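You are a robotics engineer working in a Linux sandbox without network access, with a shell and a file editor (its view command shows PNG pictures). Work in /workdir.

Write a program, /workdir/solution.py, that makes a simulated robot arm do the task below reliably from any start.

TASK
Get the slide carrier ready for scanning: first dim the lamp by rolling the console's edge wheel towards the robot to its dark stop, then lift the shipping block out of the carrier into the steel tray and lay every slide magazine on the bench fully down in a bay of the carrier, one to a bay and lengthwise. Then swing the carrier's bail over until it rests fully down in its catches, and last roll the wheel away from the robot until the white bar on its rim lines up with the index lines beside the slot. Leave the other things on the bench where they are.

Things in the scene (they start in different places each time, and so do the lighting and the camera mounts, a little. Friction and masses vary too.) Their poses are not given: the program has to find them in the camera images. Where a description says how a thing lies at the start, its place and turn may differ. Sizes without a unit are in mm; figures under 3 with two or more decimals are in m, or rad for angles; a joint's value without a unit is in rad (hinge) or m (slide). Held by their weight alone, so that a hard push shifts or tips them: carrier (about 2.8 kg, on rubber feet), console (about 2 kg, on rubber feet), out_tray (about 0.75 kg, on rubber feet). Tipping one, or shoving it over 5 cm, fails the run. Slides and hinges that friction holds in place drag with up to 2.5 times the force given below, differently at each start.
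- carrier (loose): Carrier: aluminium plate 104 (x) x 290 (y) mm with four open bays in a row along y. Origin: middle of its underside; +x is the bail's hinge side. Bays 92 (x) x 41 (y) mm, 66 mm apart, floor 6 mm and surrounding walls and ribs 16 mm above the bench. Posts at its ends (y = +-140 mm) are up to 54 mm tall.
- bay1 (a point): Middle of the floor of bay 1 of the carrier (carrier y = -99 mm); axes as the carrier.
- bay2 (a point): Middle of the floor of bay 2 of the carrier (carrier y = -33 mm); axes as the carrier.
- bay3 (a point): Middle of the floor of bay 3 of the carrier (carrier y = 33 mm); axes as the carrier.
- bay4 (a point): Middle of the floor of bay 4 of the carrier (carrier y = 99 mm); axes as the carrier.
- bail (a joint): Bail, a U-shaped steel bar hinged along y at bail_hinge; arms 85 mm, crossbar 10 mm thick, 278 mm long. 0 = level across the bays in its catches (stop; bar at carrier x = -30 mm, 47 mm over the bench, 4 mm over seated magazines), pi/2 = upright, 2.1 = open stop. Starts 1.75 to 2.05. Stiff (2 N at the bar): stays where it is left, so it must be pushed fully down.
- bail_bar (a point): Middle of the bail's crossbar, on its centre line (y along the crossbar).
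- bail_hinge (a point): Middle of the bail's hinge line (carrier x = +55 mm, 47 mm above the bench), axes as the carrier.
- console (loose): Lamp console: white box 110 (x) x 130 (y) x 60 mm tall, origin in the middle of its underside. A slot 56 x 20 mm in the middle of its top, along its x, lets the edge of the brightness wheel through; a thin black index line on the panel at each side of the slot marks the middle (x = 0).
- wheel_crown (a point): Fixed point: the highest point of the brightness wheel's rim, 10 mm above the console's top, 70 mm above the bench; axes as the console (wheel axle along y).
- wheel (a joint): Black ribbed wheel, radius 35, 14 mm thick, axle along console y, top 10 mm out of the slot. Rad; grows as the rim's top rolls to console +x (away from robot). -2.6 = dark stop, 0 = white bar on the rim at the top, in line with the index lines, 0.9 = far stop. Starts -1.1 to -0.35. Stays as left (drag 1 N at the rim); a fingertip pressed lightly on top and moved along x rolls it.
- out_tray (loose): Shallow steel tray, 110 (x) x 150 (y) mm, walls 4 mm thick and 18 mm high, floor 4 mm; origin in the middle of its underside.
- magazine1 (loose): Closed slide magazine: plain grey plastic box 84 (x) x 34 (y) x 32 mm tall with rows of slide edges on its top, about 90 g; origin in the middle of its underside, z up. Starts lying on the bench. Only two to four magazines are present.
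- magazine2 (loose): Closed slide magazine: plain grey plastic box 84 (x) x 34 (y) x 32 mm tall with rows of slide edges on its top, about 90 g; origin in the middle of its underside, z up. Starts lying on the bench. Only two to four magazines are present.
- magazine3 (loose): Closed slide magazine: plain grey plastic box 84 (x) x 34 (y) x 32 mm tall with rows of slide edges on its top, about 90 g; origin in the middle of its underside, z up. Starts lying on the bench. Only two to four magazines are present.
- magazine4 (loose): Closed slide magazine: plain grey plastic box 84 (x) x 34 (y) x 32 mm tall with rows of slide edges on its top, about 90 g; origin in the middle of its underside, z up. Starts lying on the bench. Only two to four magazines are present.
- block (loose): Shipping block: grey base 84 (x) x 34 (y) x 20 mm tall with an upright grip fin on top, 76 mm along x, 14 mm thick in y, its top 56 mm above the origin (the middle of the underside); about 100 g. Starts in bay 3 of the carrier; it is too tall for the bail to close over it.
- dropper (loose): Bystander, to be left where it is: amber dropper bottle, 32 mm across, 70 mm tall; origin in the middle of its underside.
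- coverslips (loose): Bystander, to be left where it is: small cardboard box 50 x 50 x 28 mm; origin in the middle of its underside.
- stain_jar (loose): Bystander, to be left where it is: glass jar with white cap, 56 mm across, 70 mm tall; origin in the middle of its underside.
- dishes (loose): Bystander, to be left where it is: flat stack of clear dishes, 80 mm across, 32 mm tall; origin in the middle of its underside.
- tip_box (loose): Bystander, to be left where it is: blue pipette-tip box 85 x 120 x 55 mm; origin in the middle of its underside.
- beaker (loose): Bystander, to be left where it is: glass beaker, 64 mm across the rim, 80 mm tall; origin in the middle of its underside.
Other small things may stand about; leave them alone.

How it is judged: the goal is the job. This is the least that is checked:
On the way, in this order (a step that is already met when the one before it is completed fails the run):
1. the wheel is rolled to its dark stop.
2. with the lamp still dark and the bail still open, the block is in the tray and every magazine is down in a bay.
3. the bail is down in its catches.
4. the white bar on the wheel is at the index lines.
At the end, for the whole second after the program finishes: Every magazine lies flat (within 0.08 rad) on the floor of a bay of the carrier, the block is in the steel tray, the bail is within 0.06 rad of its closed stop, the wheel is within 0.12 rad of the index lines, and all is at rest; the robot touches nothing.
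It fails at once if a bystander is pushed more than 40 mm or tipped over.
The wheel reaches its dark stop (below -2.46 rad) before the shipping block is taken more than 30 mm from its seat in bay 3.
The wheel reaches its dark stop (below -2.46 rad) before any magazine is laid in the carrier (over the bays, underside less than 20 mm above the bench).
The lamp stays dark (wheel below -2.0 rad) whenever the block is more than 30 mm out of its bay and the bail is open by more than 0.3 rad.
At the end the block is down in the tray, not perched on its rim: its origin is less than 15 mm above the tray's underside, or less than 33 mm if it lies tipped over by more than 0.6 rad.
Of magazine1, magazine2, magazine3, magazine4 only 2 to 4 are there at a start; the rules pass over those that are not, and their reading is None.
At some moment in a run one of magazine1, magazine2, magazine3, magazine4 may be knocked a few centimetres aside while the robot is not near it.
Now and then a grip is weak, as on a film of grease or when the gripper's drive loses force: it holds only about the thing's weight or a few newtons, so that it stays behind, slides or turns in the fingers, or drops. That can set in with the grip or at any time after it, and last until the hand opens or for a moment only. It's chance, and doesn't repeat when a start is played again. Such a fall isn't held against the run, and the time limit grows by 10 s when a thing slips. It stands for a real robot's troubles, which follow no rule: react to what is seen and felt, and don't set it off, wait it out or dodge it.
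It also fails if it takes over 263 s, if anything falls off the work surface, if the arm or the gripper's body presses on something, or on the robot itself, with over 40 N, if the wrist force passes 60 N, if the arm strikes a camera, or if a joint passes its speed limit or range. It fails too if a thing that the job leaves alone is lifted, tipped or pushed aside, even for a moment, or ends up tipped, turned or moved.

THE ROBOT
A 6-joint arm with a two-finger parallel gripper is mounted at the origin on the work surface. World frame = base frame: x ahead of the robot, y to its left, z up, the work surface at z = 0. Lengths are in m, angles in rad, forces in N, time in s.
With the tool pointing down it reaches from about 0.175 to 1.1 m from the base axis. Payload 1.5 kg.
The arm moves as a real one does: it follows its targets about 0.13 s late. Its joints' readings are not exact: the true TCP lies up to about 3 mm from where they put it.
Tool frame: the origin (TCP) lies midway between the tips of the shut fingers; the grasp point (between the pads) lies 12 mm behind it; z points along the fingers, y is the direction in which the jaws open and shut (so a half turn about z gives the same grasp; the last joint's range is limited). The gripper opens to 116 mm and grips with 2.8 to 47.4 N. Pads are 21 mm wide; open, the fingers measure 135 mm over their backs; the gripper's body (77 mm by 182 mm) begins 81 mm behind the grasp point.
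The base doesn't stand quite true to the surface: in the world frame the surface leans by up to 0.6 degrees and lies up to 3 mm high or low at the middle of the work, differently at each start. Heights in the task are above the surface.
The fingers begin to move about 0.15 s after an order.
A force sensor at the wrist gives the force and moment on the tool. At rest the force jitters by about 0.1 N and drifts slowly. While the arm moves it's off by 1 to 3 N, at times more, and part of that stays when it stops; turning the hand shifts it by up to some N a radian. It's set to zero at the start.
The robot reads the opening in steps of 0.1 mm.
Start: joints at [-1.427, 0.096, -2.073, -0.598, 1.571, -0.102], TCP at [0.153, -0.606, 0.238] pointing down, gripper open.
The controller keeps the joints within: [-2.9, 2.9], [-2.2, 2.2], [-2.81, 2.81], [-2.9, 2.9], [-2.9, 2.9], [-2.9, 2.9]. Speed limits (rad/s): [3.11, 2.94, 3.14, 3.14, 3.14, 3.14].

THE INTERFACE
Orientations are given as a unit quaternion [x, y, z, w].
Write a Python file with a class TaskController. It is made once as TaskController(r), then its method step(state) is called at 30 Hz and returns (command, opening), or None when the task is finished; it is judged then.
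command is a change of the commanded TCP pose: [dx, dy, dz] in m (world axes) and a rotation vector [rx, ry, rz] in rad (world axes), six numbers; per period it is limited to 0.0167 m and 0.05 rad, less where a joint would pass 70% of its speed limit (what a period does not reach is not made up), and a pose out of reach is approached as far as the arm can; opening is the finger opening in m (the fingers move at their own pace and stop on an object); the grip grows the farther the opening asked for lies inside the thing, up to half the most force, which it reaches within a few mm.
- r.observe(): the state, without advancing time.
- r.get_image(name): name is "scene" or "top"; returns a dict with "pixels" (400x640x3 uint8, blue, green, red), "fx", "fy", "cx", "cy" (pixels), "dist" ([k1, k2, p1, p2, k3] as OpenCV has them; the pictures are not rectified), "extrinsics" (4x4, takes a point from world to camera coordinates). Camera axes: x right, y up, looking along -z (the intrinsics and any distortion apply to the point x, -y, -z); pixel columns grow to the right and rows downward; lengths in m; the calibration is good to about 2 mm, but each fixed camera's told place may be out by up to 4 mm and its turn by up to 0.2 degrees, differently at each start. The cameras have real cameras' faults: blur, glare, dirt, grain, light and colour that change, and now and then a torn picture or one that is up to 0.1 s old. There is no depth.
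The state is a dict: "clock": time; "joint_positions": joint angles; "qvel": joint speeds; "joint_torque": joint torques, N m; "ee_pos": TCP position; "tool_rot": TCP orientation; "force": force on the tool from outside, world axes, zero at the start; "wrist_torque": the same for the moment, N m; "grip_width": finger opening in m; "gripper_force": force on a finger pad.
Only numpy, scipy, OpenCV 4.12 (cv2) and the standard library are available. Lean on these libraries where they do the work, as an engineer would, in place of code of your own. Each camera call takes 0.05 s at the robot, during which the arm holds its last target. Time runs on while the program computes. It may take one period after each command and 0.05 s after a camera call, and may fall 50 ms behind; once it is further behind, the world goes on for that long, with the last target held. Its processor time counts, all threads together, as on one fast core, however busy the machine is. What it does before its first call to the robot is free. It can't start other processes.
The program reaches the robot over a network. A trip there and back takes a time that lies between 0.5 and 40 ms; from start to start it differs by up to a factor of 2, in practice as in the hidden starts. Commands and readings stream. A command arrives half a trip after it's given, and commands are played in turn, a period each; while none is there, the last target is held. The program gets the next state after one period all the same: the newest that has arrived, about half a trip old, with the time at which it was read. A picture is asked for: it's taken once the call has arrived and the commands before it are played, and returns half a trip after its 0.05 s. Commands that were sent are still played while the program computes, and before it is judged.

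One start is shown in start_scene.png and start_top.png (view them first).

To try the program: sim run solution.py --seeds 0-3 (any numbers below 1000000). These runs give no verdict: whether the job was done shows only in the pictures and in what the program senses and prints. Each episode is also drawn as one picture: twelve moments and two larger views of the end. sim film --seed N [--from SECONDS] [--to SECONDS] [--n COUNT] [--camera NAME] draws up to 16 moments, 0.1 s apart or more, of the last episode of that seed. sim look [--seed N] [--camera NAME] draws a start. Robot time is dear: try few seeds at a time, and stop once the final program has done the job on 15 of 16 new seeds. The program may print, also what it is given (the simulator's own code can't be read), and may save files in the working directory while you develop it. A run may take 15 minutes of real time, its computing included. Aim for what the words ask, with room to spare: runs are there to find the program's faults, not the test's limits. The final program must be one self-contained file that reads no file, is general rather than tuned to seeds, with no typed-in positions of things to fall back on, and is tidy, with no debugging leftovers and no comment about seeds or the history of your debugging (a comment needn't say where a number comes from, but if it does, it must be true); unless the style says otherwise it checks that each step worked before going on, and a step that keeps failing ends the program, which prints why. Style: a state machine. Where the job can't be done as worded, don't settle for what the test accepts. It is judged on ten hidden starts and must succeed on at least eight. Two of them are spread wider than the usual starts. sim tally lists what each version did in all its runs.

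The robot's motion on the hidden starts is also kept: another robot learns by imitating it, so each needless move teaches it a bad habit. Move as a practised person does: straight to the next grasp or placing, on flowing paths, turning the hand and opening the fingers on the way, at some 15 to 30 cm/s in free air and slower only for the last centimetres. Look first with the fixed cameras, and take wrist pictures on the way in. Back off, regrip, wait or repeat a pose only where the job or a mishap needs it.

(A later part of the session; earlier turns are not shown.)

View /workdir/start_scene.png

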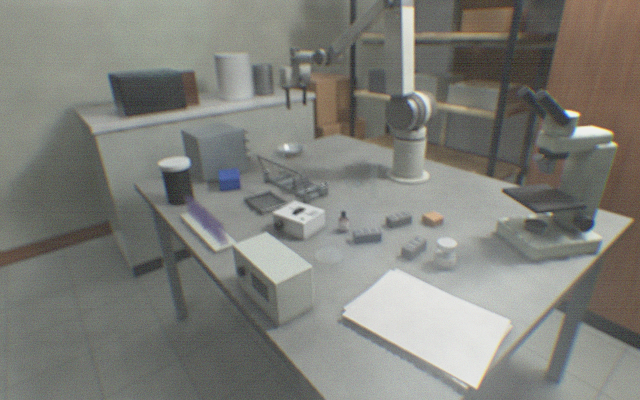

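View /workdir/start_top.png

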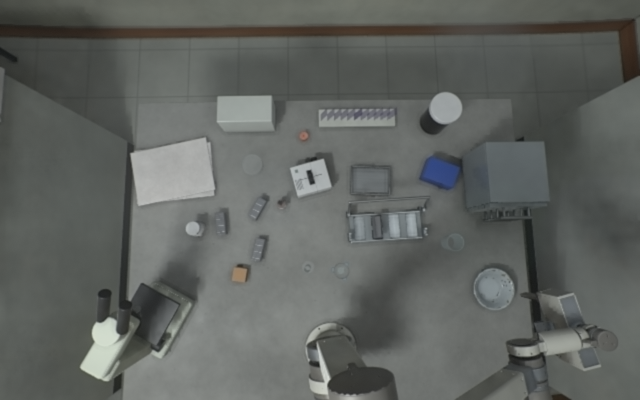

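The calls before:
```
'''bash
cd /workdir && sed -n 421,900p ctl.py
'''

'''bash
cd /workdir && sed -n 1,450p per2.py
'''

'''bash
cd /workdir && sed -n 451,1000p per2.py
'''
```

```text
    def pick_block(self):
        block = self.block
        obstacles = self.bench.obstacles(block, self.others(block))
        if np.ptp(block.model[..., 2]) > 50 * MM:
            grasp = self.side_grasp(block, obstacles, 14, BLOCK_GRIP)
        else:
            grasp = self.end_grasp(block, obstacles, MAGAZINE_GRIP, LEANS)
        yield from self.take(block, grasp, obstacles)
        return self.place_block

    def place_block(self):
        hand, bench, tray, carrier = self.hand, self.bench, self.bench.tray, self.bench.carrier
        tilt = abs(hand.pose[4])
        goal = self.pose_to_rest(tray.at(z=4), tray.pose[2], 0)
        hang = 16 - self.held_middle(goal)[2] / MM + 30 * tilt
        # If the bail overhangs the tray, come down beyond it and move in underneath.
        beyond = max(bail_bar(bench.bail_angle)[0] + 62 - carrier.local(goal)[0], 0) * MM
        outside = goal + np.r_[beyond * turn(carrier.pose[2])[:, 0], 0, 0]
        path = [*self.way_out(HIGH_FLIGHT + hang), self.above(outside, HIGH_FLIGHT + hang)]
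        if beyond:
            path += [self.above(outside, hang + 65), self.above(goal, hang + 40)]
        contact = yield from self.lower([*path, goal], 7 + 35 * tilt, touch=9 if tilt else 3.5)
        if contact.sideways or contact.first > (15 if hand.slipped else 9):
            raise Mishap(f"the block landed {contact.first:.0f} mm above the tray's floor")
        self.say(f"the block is in the tray {contact}")
        self.note_landing(contact, 4)
        self.block = Thing(bench, self.block.model + (4 - self.block.rest) * MM * UP, tray.pose)
        return (yield from self.release(hand.held_width / MM + 18, look=True))

    def find_block(self):
        if self.stayed:
            return self.pick_block
        self.block, pictures = yield from self.relocate(self.block, [BLOCK, *TIPPED_BLOCKS])
        self.say(f"block found {self.block.pose} {self.block.rest}")
        if self.bench.tray.covers(self.block.boxes(), 53, 73).all():
            self.say("the block is in the tray")
            return self.next_magazine(pictures)
        return self.pick_block

    # -- states: the magazines

    def pick_magazine(self):
        magazine = self.magazines[0]
        obstacles = self.bench.obstacles(magazine, self.others(magazine))
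        height = MAGAZINE_GRIP
        if magazine.rest < 6 and self.bench.carrier.covers(magazine.pose, 90, 180):
            height += 6 - magazine.rest
        grasp, self.rolling = self.side_grasp(magazine, obstacles, 34, height), False
        if not magazine.upright and not magazine.rest:
            other = self.end_grasp(magazine, obstacles, 8, [self.roll / 2] if self.roll else [-ROLL / 2, ROLL / 2])
            if other.room > 3:
                grasp, self.roll, self.rolling = other, 2 * other.pose[4], True
        if grasp.room < 2.5:
            other = self.end_grasp(magazine, obstacles, height, LEANS)
            grasp = other if other.room > grasp.room + 1 else grasp
        self.say(f"grasp {(magazine.local(grasp.pose)).round()} {grasp[1:]} lean {grasp.pose[4]}")
        width = yield from self.take(magazine, grasp, obstacles)
        self.say(f"width {width:.1f}")
        magazine.upright &= width > 33
        if magazine.upright and grasp.width == 34 and grasp.pose[4] <= 0:
            return self.place_magazine
        return self.shift_magazine

    def place_magazine(self):
        hand, carrier = self.hand, self.bench.carrier
        axes = turn(carrier.pose[2])
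        bay = min(self.free_bays, key=lambda y: abs(y - carrier.local(hand.pose)[1]))
        if hand.pose[4] < -0.25:  # a leaning hand keeps as far as it can from what stands near the base
            bay = max(self.free_bays, key=lambda y: np.linalg.norm(carrier.at(0, y)))
        goal = self.pose_to_rest(carrier.at(0, bay, 6), carrier.pose[2], hand.pose[4])
        path = self.route(goal, 16 - self.held_middle(goal)[2] / MM)
        rim = -np.inf
        for attempt in range(4):
            # Pressed firmly, a magazine with one end on the rim turns in the fingers until the other is on the floor.
            contact = yield from self.lower(path, 11, touch=9)
            self.say(f"landed {contact} {hand.slipped}")
            first, last, rim = contact.first, contact.firm, max(rim, contact.first)
            rigid = last is not None and first - last < 2.2
            if contact.sideways or first < -4:
                break
            if first < 3 or attempt == 0 and first < 6.5 and (rigid or last is None) or last is not None and last < rim - 7.5:
                self.note_landing(contact, 6)
                self.note_seated(bay)
                return (yield from self.release(48, look=True))
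            if last is None or hand.slipped and rigid:
                break
            away = -contact.lever @ axes / [42, 17, 1]
            shift = np.r_[axes @ (away * [4.0, 3.2, 0]) * MM / (abs(away).max() + 1e-9), 0, 0]
            raised = np.r_[goal[:2], hand.position[2] + 4 * MM, goal[3:]]
            goal = goal + shift
            path = [raised, raised + shift, goal]
        raise Mishap("the magazine was not felt to sit down in its bay")

    def note_seated(self, bay):
        carrier = self.bench.carrier
        self.magazines.pop(0)
        self.free_bays.remove(bay)
        self.roll, self.decoys = 0.0, []
        self.seated.append(Thing(self.bench, MAGAZINE + 6 * MM * UP, np.r_[carrier.at(0, bay)[:2], carrier.pose[2]]))
        self.say(f"a magazine is down in bay {len(BAYS) - BAYS.index(bay)}")

    def shift_magazine(self):
        """Sets down a magazine that cannot go into a bay as it is held, rolling it over if it is held for that."""
        hand, magazine = self.hand, self.magazines[0]
        step = self.shift_magazine, len(self.seated)
        self.failures[step] += 1
        spot = self.bench.free_spot(self.home, self.others(magazine))
        goal = self.pose_to_rest(spot, hand.pose[3], hand.pose[4] - self.rolling * self.roll)
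        self.say("rolling the magazine over" if self.rolling else "moving the magazine to where there is room")
        yield from self.lower(self.route(goal, 25), 12)
        yield from self.release(hand.held_width / MM + 16)
        if self.failures[step] > TRIES:
            raise Mishap("it still cannot be taken the right way")
        self.lost_at, self.stayed = spot, False
        return self.find_magazine

    def find_magazine(self):
        if self.stayed:
            return self.pick_magazine
        magazine, _ = yield from self.relocate(self.magazines[0], [MAGAZINE])
        magazine.upright = self.bench.stripes(magazine, 33) > 0.35 * self.usual_stripes
        self.magazines[0] = magazine
        self.say(f"magazine found {self.bench.carrier.local(magazine.pose).round()} {magazine.rest} {self.bench.stripes(magazine, 33):.2f} of {self.usual_stripes:.2f}")
        return self.feel_magazine if magazine.upright and self.bay_under(magazine) else self.pick_magazine

    def bay_under(self, magazine):
        carrier = self.bench.carrier
        x, y = carrier.local(magazine.pose)
        askew = nearest_yaw(magazine.pose[2], carrier.pose[2]) - carrier.pose[2]
        return next((bay for bay in self.free_bays if abs(x) < 8 and abs(y - bay) < 8 and abs(askew) < 0.15), None)

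    def feel_magazine(self):
        """Touches the top of a magazine that lies over a bay, to learn whether it is down in it."""
        hand, bench, magazine = self.hand, self.bench, self.magazines[0]
        goal = np.r_[magazine.at(z=34), bench.carrier.pose[2], 0]
        contact = yield from hand.travel(self.route(goal), landing=0.018, overrun=15 * MM, touch=4, opening=0.0)
        if not contact or contact.firm is None:
            self.decoys.append(magazine)
            raise Mishap("there was nothing to be felt")
        rest = (contact.firm - magazine.at(z=32)[2]) / MM
        self.say(f"felt {rest:.1f}")
        yield from hand.travel([hand.pose + np.r_[15 * MM * UP, 0, 0]])
        if rest < 8.5:
            self.note_seated(self.bay_under(magazine))
            return self.next_magazine(self.look())
        magazine.model, magazine.rest = MAGAZINE + rest * MM * UP, rest
        return self.pick_magazine

    # -- states: the bail

    def beside_bar(self, angle, x, z):
        carrier, bar = self.bench.carrier, bail_bar(angle) + [x, z]
        return np.r_[carrier.at(bar[0], 0, bar[1]), carrier.pose[2], 0]

    def swing_bail(self):
        """Pushes the bar over with the side of the fingers. They slide down it all the way, so that
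        friction helps it along and presses the carrier to the bench."""
        hand, bail, side = self.hand, self.bench.bail_angle, FINGER + 5
        behind = self.beside_bar(bail + 0.1, side + 4, -7)
        path = [self.above(hand.pose, HIGH_FLIGHT - 5), self.above(behind, HIGH_FLIGHT - 5), behind]
        yield from hand.travel(path, radius=0.03, opening=0.0)
        share = np.linspace(0, 1, 14)
        angles = bail + share * (HANDOVER - bail)
        yield from hand.travel([self.beside_bar(a, side, -7 - 4 * s - 10 * s ** 4) for a, s in zip(angles, share)], speed=0.12)
        return self.press_bail

    def press_bail(self):
        """Lifts the fingertips onto the bar and presses it home, sliding forwards so that it cannot jam."""
        hand, side = self.hand, FINGER + 5
        path = [hand.pose + np.r_[turn(hand.pose[3]) @ [16 * MM, 0, 6 * MM], 0, 0],
                self.beside_bar(HANDOVER, side + 14, 17), self.beside_bar(HANDOVER, 13, 15)]
        path += [self.beside_bar(a, x, 5) for a, x in zip(np.linspace(HANDOVER, 0, 7), (4, 1.5, 0, -1, -1.5, -2, -2))]
        if self.bench.bail_angle < HANDOVER:
            path = [self.beside_bar(0, -2, 20)]
        touch = 8 + 3 * self.failures[self.press_bail, len(self.seated)]
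        contact = yield from hand.travel([*path, self.beside_bar(0, -2, -2)], speed=0.11, landing=0.009, overrun=9 * MM, touch=touch, most=touch + 12)
        if not contact or contact.firm is None:
            raise Mishap("the bail's stop was not felt")
        high = (contact.firm - self.beside_bar(0, 0, 5)[2]) / MM
        self.bench.bail_angle = max(high / 85, 0.0)
        if high > 3:
            raise Mishap(f"the bail stopped {high:.0f} mm short of its catches")
        self.say(f"the bail is down in its catches {high:+.1f}")
        return self.set_wheel
```

```text
import functools
import itertools

import cv2
import numpy as np
from scipy.optimize import least_squares
from scipy.signal import find_peaks
from scipy.spatial.transform import Rotation

MM = 1e-3
UP = np.array([0.0, 0.0, 1.0])


# ---------------------------------------------------------------- shapes

def box(x, y, z):
    """The eight corners (m) of a box given by its ranges in mm."""
    return np.array(list(itertools.product(x, y, z))) * MM


def turn(yaw):
    c, s = np.cos(yaw), np.sin(yaw)
    return np.array([[c, -s, 0], [s, c, 0], [0, 0, 1]])


def span(middle, width):
    return middle - width / 2, middle + width / 2


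def outline(x, y):
    return [((-x, -y), (x, -y)), ((-x, y), (x, y)), ((-x, -y), (-x, y)), ((x, -y), (x, y))]


def rolled(model, angle):
    """A model turned about its x axis and laid on the ground, with its last box over the origin."""
    turned = model @ Rotation.from_euler("x", angle).as_matrix().T
    return turned - [0, turned[-1, :, 1].mean(), turned[..., 2].min()]


def upper_edges(boxes):
    """Points along the upper edges of upright boxes."""
    return np.linspace(boxes[:, [1, 3, 7, 5]], boxes[:, [3, 7, 5, 1]], 36).reshape(-1, 3)


RING = np.array([turn(angle)[0] for angle in np.arange(36) * np.pi / 18]) * MM
BAYS = (99, 33, -33, -99)
BLOCK_BAY = 33
HINGE = np.array([55, 47])
WHEEL_RADIUS, WHEEL_AXLE, WHEEL_DARK = 35, 35, -2.6
MAGAZINE_EVIDENCE = 1.38


def bail_bar(angle):
    """Carrier x and z (mm) of the bail's crossbar."""
    return HINGE + 85 * np.array([-np.cos(angle), np.sin(angle)])


def bail_boxes(angle):
    parts = [box((-90, -80), (-143, 143), (-5, 5))] + [box((-80, 0), span(y, 7), (-4, 4)) for y in (139, -139)]
    return np.array(parts) @ Rotation.from_euler("y", angle).as_matrix().T + np.array([HINGE[0], 0, HINGE[1]]) * MM


# A model is a list of boxes; each may hide those that follow it.
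MAGAZINE = np.array([box((-42, 42), (-17, 17), (0, 32))])
BLOCK = np.array([box((-38, 38), (-7, 7), (20, 56)), box((-42, 42), (-17, 17), (0, 20))])
TIPPED_BLOCKS = [rolled(BLOCK, angle) for angle in (1.84, -1.84)]
CONSOLE = np.array([box((-18, 18), (-7, 7), (62, 68.5)), box((-28, 28), (-10, 10), (59.5, 60)), box((-55, 55), (-65, 65), (2, 60))])
TRAY = np.array([box((51, 55), (-75, 75), (0, 18)), box((-55, 55), (71, 75), (0, 18)),
                 box((-55, -51), (-75, 75), (0, 18)), box((-55, 55), (-75, -71), (0, 18)),
                 box((-51, 51), (-71, 71), (0, 4))])
POSTS = np.array([box(span(x, 8), span(y, 9), (42, 54)) for y in (140, -140) for x in (-19, -41)]
                 + [box(x, span(y, 10), (0, z)) for y in (140, -140) for x, z in (((48, 62), 54), ((-45, -15), 42))])
PLATE = np.array([box(x, (-134, 134), (0, 16)) for x in ((46, 52), (-52, -46))]
                 + [box((-46, 46), y, (6, 16)) for y in ((119.5, 134), span(66, 25), span(0, 25), span(-66, 25), (-134, -119.5))]
                 + [box((-46, 46), span(y, 41), (5, 6)) for y in BAYS] + [box((-52, 52), (-145, 145), (0, 6))])
CARRIER = np.vstack([POSTS, BLOCK + np.array([0, BLOCK_BAY, 6]) * MM, PLATE])
HAND = np.array([box((-20.5, 20.5), (-84, 84), (-198, -197.5)), box((-22, 22), (-90.5, 90.5), (-197.5, -110))])

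CONSOLE_EDGES = outline(55, 65) + 2 * outline(28, 10)
TRAY_EDGES = outline(55, 75) + outline(51, 71)
CARRIER_EDGES = ([((x, -134), (x, 134)) for x in (-52, -46, 46, 52)]
                 + [((-46, y), (46, y)) for bay in BAYS for y in span(bay, 41)])
# The rounded rails and the tips of the posts catch the light from any side.
CARRIER_RAILS = np.array([(x, y, 16) for x in (-49, 49) for y in range(-125, 126, 10)]) * MM
CARRIER_TIPS = np.array([(x, y, 54) for x in (-41, -19, 55) for y in (-140, 140)]) * MM


def arm_links(state):
    """The arm as capsules (end, end, radius), for telling what it hides in a picture."""
    q = state["joint_positions"]
    pitch = np.cumsum([q[1], -q[2], q[3]])
    steps = np.c_[np.sin(pitch), np.zeros(3), np.cos(pitch)] * [[0.4728], [0.4937], [0.1685]]
    elbow, knuckle, wrist = (np.cumsum(steps, 0) + 0.287 * UP) @ turn(q[0]).T
    side = turn(q[0])[:, 1]
    along = Rotation.from_quat(state["tool_rot"]).apply(UP)
    wrist = wrist + 0.0639 * side
    return [(elbow, knuckle, 0.035), (elbow, elbow + 0.15 * side, 0.085),
            (knuckle - 0.02 * side, knuckle + 0.05 * side, 0.05), (knuckle + 0.0639 * side, wrist, 0.033),
            (wrist - 0.02 * along, wrist + 0.02 * along, 0.031)]


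# ---------------------------------------------------------------- pictures

class Camera:
    def __init__(self, shot, blur):
        self.blur = blur
        self.focal = np.array([shot["fx"], shot["fy"]])
        self.middle = np.array([shot["cx"], shot["cy"]])
        self.dist = shot["dist"]
        told = np.asarray(shot["extrinsics"])
        self.told_axes = told[:3, :3] * [[1], [-1], [-1]]
        self.told_place = -told[:3, :3].T @ told[:3, 3]
        self.correct(np.zeros(6))

    def correct(self, error):
        self.place = self.told_place + error[:3]
        self.axes = self.told_axes @ cv2.Rodrigues(error[3:])[0]

    def project(self, points):
        c = (points - self.place) @ self.axes.T
        x, y = c[..., 0] / c[..., 2], c[..., 1] / c[..., 2]
        k1, k2, p1, p2, k3 = self.dist
        r = x * x + y * y
        radial = 1 + r * (k1 + r * (k2 + r * k3))
        u = x * radial + 2 * p1 * x * y + p2 * (r + 2 * x * x)
        v = y * radial + 2 * p2 * x * y + p1 * (r + 2 * y * y)
        return np.stack([u, v], -1) * self.focal + self.middle

    def silhouette(self, points, margin, shape):
        mask = np.zeros(shape, np.uint8)
        hull = cv2.convexHull(np.round(self.project(points.reshape(-1, 3))).astype(np.int32))
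        cv2.fillConvexPoly(mask, hull, 1)
        return cv2.polylines(mask, [hull], True, 1, 2 * margin).astype(bool)


# Blue, green, red -> brightness, blueness, greenness.
OPPONENT = np.array([[1 / 3, 1 / 3, 1 / 3], [1, -0.5, -0.5], [0, 0.87, -0.87]], np.float32)


class Picture:
    def __init__(self, camera, shots, state):
        self.camera = camera
        frames = [s["pixels"] * np.float32(128 / s["pixels"][::4, ::4].mean()) for s in shots]
        self.pixels = sum(frames) / len(frames)
        self.shape = self.pixels.shape[:2]
        arm = np.zeros(self.shape, np.uint8)
        for a, b, radius in arm_links(state):
            for point in np.linspace(a, b, 12):
                depth = (point - camera.place) @ camera.axes[2]
                cv2.circle(arm, np.round(camera.project(point)).astype(int), int(camera.focal[0] * radius / depth) + 2, 1, -1)
        self.arm = arm.astype(bool)
        tool = Rotation.from_quat(state["tool_rot"]).as_matrix()
        self.hand = HAND @ tool.T + state["ee_pos"]
        self.hidden = self.arm | self.silhouette(self.hand)
        for side in (-1, 1):
            finger = box((-11, 11), span(side * (state["grip_width"] / 2 / MM + 5), 10), (-110, 0))
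            self.hidden |= self.silhouette(finger @ tool.T + state["ee_pos"], 1)

    def silhouette(self, points, margin=2):
        return self.camera.silhouette(points, margin, self.shape)

    @functools.cached_property
    def relative(self):
        """Log brightness, blueness and greenness, each against that of the bench round about."""
        colour = cv2.transform(np.log(self.pixels + 10), OPPONENT)
        small = cv2.resize(colour, None, fx=0.25, fy=0.25, interpolation=cv2.INTER_AREA)
        gain, zero = np.float32([60, 500, 500]), np.median(small[::2, ::2], (0, 1))
        bench = cv2.medianBlur(np.clip((small - zero) * gain + 128.5, 0, 255).astype(np.uint8), 25)
        return colour - cv2.resize((bench - np.float32(128)) / gain + zero, self.shape[::-1])

    @functools.cached_property
    def contrast(self):
        return cv2.blur(self.relative, (3, 3))

    @functools.cached_property
    def detail(self):
        """Brightness without the grain and the soft shadows."""
        grey = np.ascontiguousarray(self.relative[..., 0])
        return cv2.GaussianBlur(grey, (0, 0), 0.9) - cv2.GaussianBlur(grey, (0, 0), 3)

    @functools.cached_property
    def gaudy(self):
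        """Pixels too colourful to belong to a grey thing."""
        vivid = cv2.blur(np.hypot(self.contrast[..., 1], self.contrast[..., 2]), (3, 3)) > 0.17
        return cv2.dilate(vivid.astype(np.uint8), np.ones((5, 5))).astype(bool)

    @functools.cached_property
    def white(self):
        """Broad patches much brighter than the bench."""
        core = cv2.erode((self.contrast[..., 0] > 0.22).astype(np.uint8), np.ones((7, 7)))
        return cv2.dilate(core, np.ones((11, 11))).astype(bool)


# ---------------------------------------------------------------- fitting models to pictures

# Corner numbers of a box's low and high face along each axis, in order round the face.
FACES = np.array([[[0, 1, 3, 2], [4, 5, 7, 6]], [[0, 1, 5, 4], [2, 3, 7, 6]], [[0, 2, 6, 4], [1, 3, 7, 5]]])


def face_cover(uv, high, pixels, blur):
    """Share of each pixel that three faces of each box cover: (box, axis, pixel)."""
    quad = uv[np.arange(len(uv))[:, None, None], FACES[np.arange(3), high.astype(int)]]
    side = quad[:, :, [1, 2, 3, 0]] - quad
    normal = side[..., ::-1] * [1, -1] / (np.hypot(side[..., :1], side[..., 1:]) + 1e-9)
    normal *= np.sign((normal * (quad[:, :, [2, 3, 0, 1]] - quad)).sum(3, keepdims=True)) * 0.85 / blur
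    line = np.concatenate([normal, -(normal * quad).sum(3, keepdims=True)], 3).astype(np.float32)
    edge = np.tanh(line.reshape(-1, 3) @ pixels).reshape(len(uv), 3, 4, -1)
    return np.maximum(edge[:, :, 0] + edge[:, :, 2], 0) * np.maximum(edge[:, :, 1] + edge[:, :, 3], 0) / 4


class Match:
    """Compares a patch of a picture with a drawing of boxes. Every face, the shadow and each sector
    of the background take the colour that suits them best, so only the geometry counts. A `backdrop`
    shows what lies behind the boxes."""

    def __init__(self, picture, boxes, skip, light=None, margin=4, sectors=0, backdrop=None):
        self.camera, self.light = picture.camera, light
        patch = picture.silhouette(boxes, margin)
        found = cv2.findNonZero((patch & ~skip).view(np.uint8))
        self.seen = 0.0 if found is None or len(found) < 120 else len(found) / np.count_nonzero(patch)
        if not self.seen:
            return
        uv = found[:, 0]
        self.pixels = np.vstack([uv.T, np.ones(len(uv))]).astype(np.float32)
        colour = picture.pixels[uv[:, 1], uv[:, 0]] @ OPPONENT.T * [1, 1.5, 1.5]
        self.colour = (colour - colour.mean(0)) / (colour[:, 0].mean() + 5)
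        round_ = np.linalg.solve(np.linalg.cholesky(np.cov(uv.T)), (uv - uv.mean(0)).T)
        self.ramp = round_
        self.variation = ((self.colour - round_.T @ (round_ @ self.colour) / len(uv)) ** 2).sum()
        self.background = np.ones((1, len(uv)))
        if sectors:
            angle = np.arctan2(*round_) / (2 * np.pi) * sectors - np.arange(sectors)[:, None]
            self.background = np.maximum(1 - abs((angle + 1) % sectors - 1), 0)
        if backdrop is not None:
            self.background = np.vstack([self.background, np.expm1(backdrop[uv[:, 1], uv[:, 0]].T)])

    def residual(self, boxes, shift=0.0):
        camera = self.camera
        axes = boxes[:, [4, 2, 1]] - boxes[:, :1]
        high = np.einsum("bak,bk->ba", axes, camera.place - boxes.mean(1)) > 0
        layers = face_cover(camera.project(boxes) + shift, high, self.pixels, camera.blur)
        free = np.cumprod(np.maximum(1 - layers.sum(1), 0), 0)
        layers[1:] *= free[:-1, None]
        layers = [layers.reshape(-1, layers.shape[2]), self.background * free[-1], self.ramp]
        if self.light is not None:
            cast = boxes - (boxes[..., 2:] - boxes[..., 2].min()) * self.light
            shade = face_cover(camera.project(cast) + shift, axes @ self.light > 0, self.pixels, 1.3 * camera.blur)
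            layers.append(shade.sum(1).max(0, keepdims=True) * free[-1])
        layers = np.vstack(layers)
        self.paint = np.linalg.solve(layers @ layers.T + 0.1 * np.eye(len(layers)), layers @ self.colour)
        return (self.colour - layers.T @ self.paint).ravel()

    def explained(self, boxes, shift=0.0):
        """Share of the patch's variation that the drawing accounts for."""
        return 1 - self.misfit(boxes, shift) / self.variation

    def misfit(self, boxes, shift=0.0):
        return (self.residual(boxes, shift) ** 2).sum()

    def offset(self, boxes, spread=0.0):
        """How far (pixels) the picture lies from the drawing, and the weight matrix of that finding."""
        start = max(itertools.product({0.0, -spread, spread}, repeat=2), key=lambda s: self.explained(boxes, s))
        shift, fit = settle(lambda s: self.residual(boxes, s), start, np.ones(2))
        covariance = 12 * np.mean(fit.fun ** 2) * np.linalg.inv(fit.jac.T @ fit.jac + 1e-6 * np.eye(2))
        return shift, np.linalg.cholesky(np.linalg.inv(covariance + 0.2 ** 2 * np.eye(2))).T


@functools.cache
def chequer(shape, n):
    """A mask that leaves one pixel in n, to speed up coarse comparisons."""
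    return np.indices(shape).sum(0) % n > 0


def settle(residual, start, pixel):
    """Robust local fit; `pixel` is the change of each parameter that moves the drawing by about a pixel."""
    fit = least_squares(lambda x: residual(start + (x - 1) * pixel), np.ones(len(pixel)), diff_step=0.02,
                        loss="soft_l1", f_scale=0.04, xtol=0.02, ftol=1e-3, max_nfev=7)
    return start + (fit.x - 1) * pixel, fit


# ---------------------------------------------------------------- searching the bench

CELL = 3 * MM
ALL_YAWS = np.arange(-9, 9) * np.pi / 18
GRID = np.stack(np.meshgrid(np.arange(0.18, 0.84, CELL), np.arange(-0.49, 0.60, CELL), indexing="ij"), -1)


def cells_round(place, radius):
    low, high = (np.maximum((place[:2] + r - GRID[0, 0]) / CELL, 0).astype(int) for r in (-radius, radius))
    return np.s_[low[0]:high[0], low[1]:high[1]]


class Plan:
    """A picture redrawn on a level grid: directions of its edges, and its bluish (grey metal, plastic) areas.
    With a `backdrop`, only the edges that are new count."""

    def __init__(self, picture, height, skip, cells=np.s_[:, :], backdrop=0.0, faintest=0.012):
        self.grid = GRID[cells]
        uv = picture.camera.project(np.dstack([self.grid, np.full(self.grid.shape[:2], height)])).astype(np.float32)
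        self.clear = 1 - cv2.remap(skip.view(np.uint8), uv, None, cv2.INTER_NEAREST).astype(np.float32)
        plan = cv2.GaussianBlur(cv2.remap(picture.relative - backdrop, uv, None, cv2.INTER_LINEAR), (0, 0), 0.7)
        gx, gy = (cv2.Sobel(plan, -1, *d, scale=1 / 8) for d in ((0, 1), (1, 0)))
        xx, yy, xy = (cv2.transform(g, np.ones((1, 3))) for g in (gx * gx, gy * gy, gx * gy))
        self.cos, self.sin, self.busy = np.array([xx - yy, 2 * xy, xx + yy]) * self.clear / (xx + yy + faintest ** 2)
        self.colour = cv2.remap(picture.contrast - backdrop, uv, None, cv2.INTER_LINEAR)
        self.blue = np.clip(self.colour[..., 1] / 0.035, -0.3, 1.3) * self.clear

    def edges(self, lines, yaw):
        """For every cell: how well the edges agree with these lines (mm, along x or y) laid there, up to 1."""
        points = [np.linspace(a, b, int(np.hypot(*np.subtract(b, a))))[4:-4] for a, b in lines]
        signs = np.concatenate([np.full(len(p), 1.0 if a[0] == b[0] else -1.0) for p, (a, b) in zip(points, lines)])
        across = self.cos * float(np.cos(2 * yaw)) + self.sin * float(np.sin(2 * yaw))
        return sweep(across, np.vstack(points), signs / len(signs), yaw)

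    def patch(self, x, y, yaw):
        """For every cell: how much bluer a rectangle (half sizes, mm) laid there is than its border."""
        points = np.mgrid[-x - 14:x + 15:2, -y - 14:y + 15:2].reshape(2, -1).T
        out = (abs(points) - [x, y]).max(1)
        return sweep(self.blue, points, (out < -1) / (out < -1).sum() - 0.7 * (out > 4) / (out > 4).sum(), yaw)

    def within(self, place, radius):
        return np.linalg.norm(self.grid - place[:2], axis=2) < radius

    def spots(self, field, radius, least, allowed):
        """The places where `field` shows a spot of this radius (mm) that stands out by `least`."""
        inner, outer = (cv2.GaussianBlur(field, (0, 0), share * radius * MM / CELL) for share in (0.4, 1.3))
        score = inner - outer
        return self.grid[(score == cv2.dilate(score, np.ones((9, 9)))) & (score > least) & allowed]

    def peaks(self, score, yaws, count=1, allowed=True):
        """The best poses (x, y, yaw) with their scores; `score(yaw)` rates every cell."""
        scores = np.array([score(yaw) for yaw in yaws])
        best = scores.max(0) * allowed
        i, j = np.nonzero(best == cv2.dilate(best, np.ones((9, 9))))
        return [(np.r_[self.grid[i[k], j[k]], yaws[scores[:, i[k], j[k]].argmax()]], best[i[k], j[k]])
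                for k in np.argsort(-best[i, j])[:count]]


def sweep(field, points, weights, yaw):
    cells = np.round(points * MM @ turn(yaw)[:2, :2].T / CELL).astype(int)
    half = abs(cells).max(0)
    kernel = np.zeros(2 * half + 1, np.float32)
    np.add.at(kernel, tuple((cells + half).T), weights)
    return cv2.filter2D(field, -1, kernel, borderType=cv2.BORDER_CONSTANT)


# ---------------------------------------------------------------- what is known of the bench

class Thing:
    def __init__(self, bench, model, pose):
        self.bench, self.model, self.pose = bench, model, np.array(pose, float)
        self.rest = model[..., 2].min() / MM  # height of its underside above the bench
        self.upright, self.rough = True, False  # a pose found among clutter is only rough
        self.bumps = []  # what the fingers met in reaching for it
        self.pictures = self.matches = None  # in which it was found

    def at(self, x=0.0, y=0.0, z=0.0):
        """A point of the thing (mm) in the world."""
        return self.bench.lay(np.array([x, y, z]) * MM, self.pose)

    def boxes(self):
        return self.bench.lay(self.model, self.pose)

    def local(self, xy):
        """World positions in the thing's x and y, mm."""
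        return (xy[..., :2] - self.pose[:2]) @ turn(self.pose[2])[:2, :2] / MM

    def covers(self, xy, x, y):
        return (abs(self.local(xy)) < [x, y]).all(-1)

    def resembles(self, other):
        return self.covers(other.pose, 8, 8) and np.allclose(self.model[..., 1], other.model[..., 1])


class Bench:
    """The things on the bench, its plane and the cameras' errors, all in the frame of the arm's readings.

    Whatever is seen by both cameras, the hand wherever it is seen, and every touch of a known height
    go into one adjustment of them all.
    """

    MIDDLE = np.array([0.5, 0.0])
    CAMERA_SPREAD = np.r_[[2.5 * MM] * 3, [0.002] * 3]
    PLANE_SPREAD = np.array([2.5 * MM, 0.006, 0.006])

    def __init__(self, cameras):
        self.cameras = cameras
        self.errors, self.plane = np.zeros((len(cameras), 6)), np.zeros(3)
        self.landmarks, self.sightings, self.touches, self.memories = [], [], [], []
        self.console = self.carrier = self.tray = self.light = self.bail_angle = None

    def height(self, xy):
        return self.plane[0] + (xy[..., :2] - self.MIDDLE) @ self.plane[1:]

    def lay(self, points, pose):
        world = points @ turn(pose[2]).T + [pose[0], pose[1], 0]
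        world[..., 2] += self.height(world)
        return world

    def adjust(self):
        def residual(x):
            self.errors, self.plane = x[:12].reshape(2, 6) * self.CAMERA_SPREAD, x[12:15] * self.PLANE_SPREAD
            for camera, error in zip(self.cameras, self.errors):
                camera.correct(error)
            places = start + x[15:].reshape(-1, 2) * MM
            misfit = [[(z - factors @ self.plane) / (0.7 * MM) for factors, z in self.touches]]
            for camera, (index, points, uv, weight) in zip(self.cameras, seen):
                moving = index >= 0
                world = points.copy()
                world[moving, :2] = places[index[moving]]
                world[moving, 2] += self.height(world[moving])
                misfit.append((weight @ (camera.project(world) - uv)[..., None]).ravel())
            misfit = np.concatenate(misfit)
            return np.r_[x[:15], x[15:] / 100, misfit / (1 + (misfit / 2.5) ** 2) ** 0.35]

        seen = [[np.array(column) for column in zip(*[s[1:] for s in self.sightings if s[0] is camera])]
                for camera in self.cameras]
        start = np.array([thing.pose[:2] for thing in self.landmarks])
        x = np.r_[(self.errors / self.CAMERA_SPREAD).ravel(), self.plane / self.PLANE_SPREAD, 0 * start.ravel()]
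        fit = least_squares(residual, x, max_nfev=6, ftol=1e-2)
        residual(fit.x)
        for thing, place in zip(self.landmarks, start + fit.x[15:].reshape(-1, 2) * MM):
            thing.pose[:2] = place

    def note_touch(self, point, other=None):
        """`point` lies on the bench; or it lies as far above the bench as `other` does."""
        factors, z = np.r_[1, point[:2] - self.MIDDLE], point[2]
        if other is not None:
            factors, z = factors - np.r_[1, other[:2] - self.MIDDLE], z - other[2]
        self.touches.append((factors, z))

    def sight(self, match, boxes, index, point, spread):
        """Notes where a picture shows `point` of landmark `index`, or (index -1) of the hand."""
        if match.seen > 0.4:
            shift, weight = match.offset(boxes, spread)
            if np.hypot(*shift) < 3 + spread:
                world = self.landmarks[index].at(z=point[2] / MM) if index >= 0 else point
                self.sightings.append((match.camera, index, point, match.camera.project(world) + shift, weight))

    def enrol(self, thing, matches, spread=0.0):
        self.landmarks.append(thing)
        for match in matches:
            self.sight(match, thing.boxes(), len(self.landmarks) - 1, thing.model[-1, :, 2].max() * UP, spread)

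    def sight_hand(self, pictures):
        for picture in pictures:
            match = Match(picture, picture.hand, picture.arm, sectors=16)
            self.sight(match, picture.hand, -1, picture.hand[-1].mean(0), spread=1.3)

    def fit(self, thing, matches):
```

```text
        def residual(pose):
            boxes = self.lay(thing.model, pose)
            return np.concatenate([m.residual(boxes) for m in matches if m.seen])

        if any(m.seen for m in matches):
            pixel = 4 * MM * np.array([1, 1, 1 / abs(thing.model[..., :2]).max()])
            thing.pose = settle(residual, thing.pose, pixel)[0]

    # -- the first look

    def find_fixtures(self, top, scene):
        """Finds console, carrier and tray, and brings the two cameras into agreement on them.
        Returns the names of those that did not show clearly."""
        yaws = np.arange(-0.6, 0.61, 0.05)
        plan = Plan(top, 60 * MM, top.hidden)
        pose, console_score = plan.peaks(lambda yaw: plan.edges(CONSOLE_EDGES, yaw), yaws[::2])[0]
        self.console = Thing(self, CONSOLE, pose)
        self.fit(self.console, [Match(top, self.console.boxes(), top.hidden, sectors=8)])
        boxes = self.console.boxes()
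        self.find_light(top, boxes)
        self.enrol(self.console, [Match(p, boxes, p.hidden, margin=m, sectors=8) for p, m in ((top, 4), (scene, 6))], spread=3.0)
        self.adjust()

        behind = [p.hidden | p.gaudy | p.silhouette(self.console.boxes()) for p in (top, scene)]
        plan = Plan(top, 16 * MM + self.plane[0], behind[0])
        pose, carrier_score = plan.peaks(lambda yaw: plan.edges(CARRIER_EDGES, yaw) + 0.4 * plan.patch(52, 142, yaw), yaws)[0]
        self.carrier = Thing(self, CARRIER, pose)
        self.place_carrier((top, scene), behind)

        busy = cv2.blur(plan.busy, (31, 21))
        free = ~self.carrier.covers(plan.grid, 100, 200)
        pose, tray_score = plan.peaks(lambda yaw: plan.edges(TRAY_EDGES, yaw) + 0.5 * plan.patch(54, 74, yaw) - 0.4 * busy, yaws[::2], allowed=free)[0]
        self.tray = Thing(self, TRAY, pose)
        matches = [Match(top, self.tray.boxes(), behind[0], margin=3, sectors=8)]
        self.fit(self.tray, matches)
        self.enrol(self.tray, matches)
        self.adjust()
        self.bail_angle = self.find_bail((top, scene))
        scores = {"console": console_score / 0.55, "carrier": carrier_score / 0.5, "tray": tray_score / 0.3}
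        return [name for name, score in scores.items() if score < 1]

    def place_carrier(self, pictures, skips):
        """Bays and rails repeat, so a local fit alone can settle on the wrong ones: slide the whole model
        along the carrier first, then line up its highlights."""
        carrier, top = self.carrier, pictures[0]
        model = np.vstack([bail_boxes(1.9), CARRIER])
        trials = [np.r_[carrier.at(y=y)[:2], carrier.pose[2]] for y in range(-48, 49, 8)]
        carrier.pose = trials[self.best_drawing([self.lay(model, pose) for pose in trials], pictures, skips)]

        grey = np.log(top.pixels.mean(2) + 10)
        bright = np.tanh((cv2.GaussianBlur(grey, (0, 0), 0.7) - cv2.GaussianBlur(grey, (0, 0), 2)) / 0.15)
        steps = np.array(list(itertools.product(range(-6, 7), range(-7, 8), range(-2, 3)))) * [2 * MM, 2 * MM, 0.01]
        trials, shine = carrier.pose + steps, 0
        for points in (CARRIER_RAILS, CARRIER_TIPS):
            uv = top.camera.project(np.array([self.lay(points, pose) for pose in trials])).astype(np.float32)
            shine = shine + cv2.remap(bright, uv, None, cv2.INTER_CUBIC).mean(1)
        carrier.pose = trials[shine.argmax()]

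        matches = [Match(p, carrier.boxes(), skip, margin=3, sectors=8) for p, skip in zip(pictures, skips)]
        self.fit(carrier, matches[:1])
        self.enrol(carrier, matches)

    def best_drawing(self, drawings, pictures, skips):
        """Which of several drawings suits the pictures best."""
        matches = [Match(p, np.vstack(drawings), skip | chequer(p.shape, 2), margin=2, sectors=4)
                   for p, skip in zip(pictures, skips)]
        return np.argmax([sum(m.explained(boxes) for m in matches if m.seen) for boxes in drawings])

    def find_light(self, top, boxes):
        """The direction to the light, from the shadow of the console."""
        match = Match(top, boxes, top.hidden | chequer(top.shape, 3), margin=12)

        def misfit(light):
            match.light = light
            return abs(match.residual(boxes)).sum() + 1e3 * (match.paint[-1, 0] > 0)

        self.light = UP
        for steps in (np.arange(-0.9, 1, 0.3), (-0.1, 0, 0.1)):
            self.light = min((self.light + [x, y, 0] for x in steps for y in steps), key=misfit)

    # -- loose things

    def clutter(self, pictures):
        """For each picture, the pixels that tell nothing of a loose grey thing."""
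        top, scene = (p.hidden | p.gaudy | p.silhouette(self.console.boxes(), 1) for p in pictures)
        return top, scene | pictures[1].white

    def fit_loose(self, thing, pictures, skips, backdrops=(None, None)):
        for _ in range(2):
            thing.matches = [Match(p, thing.boxes(), skip, self.light, backdrop=backdrop)
                             for p, skip, backdrop in zip(pictures, skips, backdrops)]
            self.fit(thing, thing.matches)
        thing.pictures = pictures

    def top_face(self, thing, picture, image, xs, ys):
        points = np.dstack([*np.meshgrid(xs, ys, indexing="ij"), np.full((len(xs), len(ys)), thing.rest + 32)]) * MM
        uv = picture.camera.project(self.lay(points, thing.pose)).astype(np.float32)
        return cv2.remap(image, uv, None, cv2.INTER_LINEAR)

    def stripes(self, thing, reach=39):
        """How strongly a magazine's upper face shows slide edges, which run across it."""
        top = thing.pictures[0]
        face = np.log(self.top_face(thing, top, top.pixels, range(-reach, reach + 1, 3), range(-9, 10, 3)).mean(2) + 10)
        across, along = (np.sqrt((np.diff(face, 2, axis=a).mean(1 - a) ** 2).mean()) for a in (0, 1))
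        return 10 * (across - along)

    def find_magazines(self, pictures, near=MIDDLE, radius=1.0, others=(), count=9):
        """The magazines on the open bench within `radius` of `near`, but for `others`; the clearest first."""
        skips = self.clutter(pictures)
        plan, oblique = (Plan(p, 32 * MM + self.plane[0], skip, cells_round(near, radius + 0.06)) for p, skip in zip(pictures, skips))
        plan.cos, plan.sin = 0.6 * plan.cos + 0.4 * oblique.cos, 0.6 * plan.sin + 0.4 * oblique.sin
        taken = [(self.carrier, 62, 155), (self.tray, 68, 88), (self.console, 68, 78), *[(other, 62, 27) for other in others]]
        free = ~np.any([thing.covers(plan.grid, x, y) for thing, x, y in taken], 0) & plan.within(near, radius)
        found = []
        for pose, score in plan.peaks(lambda yaw: plan.edges(outline(42, 17), yaw) + 0.4 * plan.patch(42, 17, yaw),
                                      ALL_YAWS, count, free):
            if score < 0.4 or any(other.covers(pose, 60, 30) for _, other in found):
                continue
            thing = Thing(self, MAGAZINE, pose)
            self.fit_loose(thing, pictures, skips)
            evidence = min(score, 0.9) + self.likeness(thing, pictures[0])
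            if evidence > MAGAZINE_EVIDENCE:
                found.append((evidence, thing))
        found = [thing for _, thing in sorted(found, key=lambda entry: -entry[0])]
        return [t for i, t in enumerate(found) if not any(other.covers(t.pose, 70, 30) for other in found[:i])]

    def likeness(self, thing, top):
        """Evidence that a fitted box is a magazine: a good fit, a striped grey top, plain bench around it."""
        boxes = thing.boxes()
        explained = [m.explained(boxes) if m.seen else 0.0 for m in thing.matches]
        shade = np.median(self.top_face(thing, top, top.contrast, range(-36, 37, 6), range(-12, 13, 6))[..., 0])
        around = top.contrast[top.silhouette(boxes, 6) & ~top.silhouette(boxes, 2) & ~top.hidden, 0]
        glare = np.percentile(around, 75) if len(around) else 0.0
        return (sum(explained) / 4 + max(explained) / 2 + np.clip(self.stripes(thing), 0, 0.3)
                - 3 * max(abs(shade) - 0.18, 0) - 2 * max(glare - 0.07, 0))

    def still_there(self, thing, pictures):
        """For each picture: whether a thing's place looks as it did when it was found, or None if it is hidden."""
        verdicts = []
        for before, now, skip in zip(thing.pictures, pictures, self.clutter(pictures)):
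            patch = now.silhouette(thing.boxes(), 2)
            clear = patch & ~skip & ~before.hidden
            seen = np.count_nonzero(clear) > 0.6 * np.count_nonzero(patch)
            verdicts.append(np.corrcoef(before.detail[clear], now.detail[clear])[0, 1] > 0.7 if seen else None)
        return verdicts

    def remember(self, pictures, movers):
        """Keeps pictures as the backdrop for later searches, but for the things that are still to be moved."""
        self.memories.append([(p, np.any([p.hidden, *[p.silhouette(t.boxes(), 5) for t in movers]], 0)) for p in pictures])

    def backdrops(self):
        """The bench as last seen, without the things that are still to be moved. Bay 1 stands in for the block's bay."""
        images = []
        for views in zip(*self.memories):
            first = views[0][0]
            shift = np.diff(first.camera.project(np.array([self.carrier.at(0, y, 10) for y in (BAYS[-1], BLOCK_BAY)])), axis=0)
            image = cv2.warpAffine(first.relative, np.c_[np.eye(2), shift.T], first.shape[::-1])
            seat = first.silhouette(self.lay(BLOCK + np.array([0, BLOCK_BAY, 6]) * MM, self.carrier.pose), 1)
            image[~seat] = 0
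            for picture, unknown in views:
                cv2.copyTo(picture.relative, (~(unknown | seat & (picture is first))).view(np.uint8), image)
            images.append(image)
        return images

    def supports(self, place):
        """Heights (mm) at which a fallen thing may have come to rest here."""
        for thing, x, y, heights in ((self.console, 55, 65, [60]), (self.tray, 55, 75, [4, 11, 18]),
                                     (self.carrier, 52, 145, [6, 11, 16])):
            if thing.covers(place, x, y):
                return heights
        return [0, 8] if self.carrier.covers(place, 90, 180) or self.tray.covers(place, 90, 110) else [0]

    def search(self, models, pictures, near, radius, others, decoys=()):
        """A thing that has turned up within `radius` of `near`, lying as one of `models`; or None.
        `others` are the other loose things, `decoys` earlier findings that proved false."""
        if models[0] is MAGAZINE and (found := self.find_magazines(pictures, near, radius, others, count=3)):
            return found[0]
        backdrops, camera, level = self.backdrops(), pictures[0].camera.place, 30 * MM
        skips = [np.any([p.hidden, p.gaudy, *[p.silhouette(other.boxes(), 1) for other in others]], 0) for p in pictures]
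        plan = Plan(pictures[0], level + self.plane[0], skips[0], cells_round(near, radius + 0.06), backdrops[0], 0.03)
        allowed = plan.within(near, radius)
        for other in others:
            allowed &= ~other.covers(plan.grid, 60, 25)
        found = []
        for model in models:
            low, high = model.min((0, 1))[:2] / MM, model.max((0, 1))[:2] / MM
            half = np.round((high - low) / 2).astype(int)
            lines = np.add(outline(*half), (high + low) / 2)
            for pose, score in plan.peaks(lambda yaw: plan.edges(lines, yaw) + 0.3 * plan.patch(*half, yaw), ALL_YAWS, 2 + len(decoys), allowed):
                for rest in self.supports(pose) if score > 0.3 else ():
                    place = camera[:2] + (pose[:2] - camera[:2]) * (1 - rest * MM / (camera[2] - level))
                    thing = Thing(self, model + rest * MM * UP, np.r_[place, pose[2]])
                    thing.rough = True
                    self.fit_loose(thing, pictures, skips, backdrops)
                    without, left = (sum(m.misfit(thing.boxes(), shift) for m in thing.matches if m.seen) for shift in (1e3, 0.0))
                    if left < 0.7 * without and not any(thing.resembles(decoy) for decoy in decoys):
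                        found.append((score * np.sqrt(without - left) * (1 - left / without), thing))
        return max(found, key=lambda entry: entry[0])[1] if found else None

    def free_spot(self, near, others):
        """A place round `near` with plain bench on all sides."""
        top, unknown = self.memories[0][0]
        plan = Plan(top, 20 * MM + self.plane[0], unknown, cells_round(near, 0.3), faintest=0.02)
        taken = [(self.carrier, 100, 150), (self.tray, 55, 75), (self.console, 55, 65), *[(other, 45, 25) for other in others]]
        taken = [thing.covers(plan.grid, x, y) for thing, x, y in taken]
        taken += [plan.busy > 0.5, plan.clear * plan.colour[..., 0] > 0.15]
        space = cv2.distanceTransform((~np.any(taken, 0)).view(np.uint8), cv2.DIST_L2, 5) * CELL
        score = np.minimum(space, 0.09) - 0.2 * np.linalg.norm(plan.grid - near[:2], axis=2)
        score[~plan.within(near, 0.2) | plan.within(np.zeros(2), 0.48)] = -1
        place = plan.grid.reshape(-1, 2)[score.argmax()]
        return np.r_[place, self.height(place)]

    def bystanders(self, near):
        """Upper outlines of what stood round `near` at first: amber bottles, white caps, brightly coloured boxes."""
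        top, unknown = self.memories[0][0]
        low, high = (Plan(top, height * MM + self.plane[0], unknown, cells_round(near, 0.15)) for height in (30, 68))
        free = (low.clear > 0) & ~np.any([thing.covers(low.grid, x, y) for thing, x, y in (
            (self.console, 72, 82), (self.carrier, 95, 160), (self.tray, 68, 88))], 0)
        coloured = free & (np.hypot(low.colour[..., 1], low.colour[..., 2]) > 0.14)
        boxes = cv2.morphologyEx(coloured.view(np.uint8), cv2.MORPH_OPEN, np.ones((9, 9)))
        free &= cv2.dilate(boxes, np.ones((13, 13))) == 0
        amber = low.spots(np.clip(-low.colour[..., 1:].sum(2), 0, 0.2), 16, 0.018, free)
        white = high.spots(np.clip(high.colour[..., 0], 0, 0.4), 28, 0.075, free)
        points = [np.insert(low.grid[boxes > cv2.erode(boxes, None)], 2, 55 * MM, axis=1)]
        points += [np.r_[place, 70 * MM] + radius * RING for spots, radius in ((amber, 17), (white, 29)) for place in spots]
        return self.lay(np.vstack(points), np.zeros(3))

    def obstacles(self, thing, others):
        """Points along the upper edges of all that stands round a thing."""
        solids = [self.lay(np.vstack([POSTS, PLATE]), self.carrier.pose)]
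        solids += [other.boxes() for other in (self.console, self.tray, *others)]
        points = [upper_edges(np.vstack(solids)), self.bail_points(self.bail_angle), self.bystanders(thing.pose)]
        points = np.vstack(points + [bump + 8 * RING for bump in thing.bumps])
        return points[thing.covers(points, 250, 250)]

    # -- bail and wheel

    def bail_points(self, angle):
        """Points along the bail's arms and crossbar in the world."""
        bar = bail_bar(angle)
        ends = [(HINGE[0], -139, HINGE[1]), (bar[0], -139, bar[1]), (bar[0], 139, bar[1]), (HINGE[0], 139, HINGE[1])]
        return self.lay(np.vstack([np.linspace(a, b, 40) for a, b in zip(ends, ends[1:])]) * MM, self.carrier.pose)

    def find_bail(self, pictures):
        """The angle of the open bail: where its crossbar shows as a thin line in both pictures."""
        def line(picture, angle):
            uv = picture.camera.project(self.bail_points(angle)[41:79])
            along = (uv[-1] - uv[0]) / np.linalg.norm(uv[-1] - uv[0])
            rows = uv + np.multiply.outer([-3, -1.2, 0, 1.2, 3], along[::-1] * [1, -1])[:, None]
            rows = np.log(cv2.remap(picture.pixels, rows.astype(np.float32), None, cv2.INTER_CUBIC).mean(2).clip(0) + 10)
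            standing_out = np.median(rows[1:4, None] - rows[[0, 4]], 2)
            return np.sqrt(abs(standing_out).min(1) @ [1, 2, 1] + 0.02)

        angles = np.arange(1.73, 2.08, 0.02)
        return max(angles, key=lambda angle: sum(line(picture, angle) for picture in pictures))

    def find_wheel_bar(self, top):
        """The wheel's angle from its white bar, or None if the bar doesn't show in the slot."""
        self.fit(self.console, [Match(top, self.console.boxes(), top.hidden, sectors=8)])
        angles = np.arange(-0.7, 0.71, 0.02)
        rim = np.array([[self.console.at(WHEEL_RADIUS * np.sin(a), y, WHEEL_AXLE + WHEEL_RADIUS * np.cos(a))
                         for y in (-3, 0, 3)] for a in angles])
        profile = cv2.remap(top.pixels, top.camera.project(rim).astype(np.float32), None, cv2.INTER_CUBIC).mean((1, 2))
        panel = np.percentile(top.pixels[top.silhouette(self.console.boxes(), 1)].mean(1), 75)
        peaks, shape = find_peaks(profile, prominence=0.12 * (panel - profile.min()), width=0)
        if not len(peaks):
            return None
        best = shape["prominences"].argmax()
        return angles[0] + 0.02 * (shape["left_ips"][best] + shape["right_ips"][best]) / 2
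```

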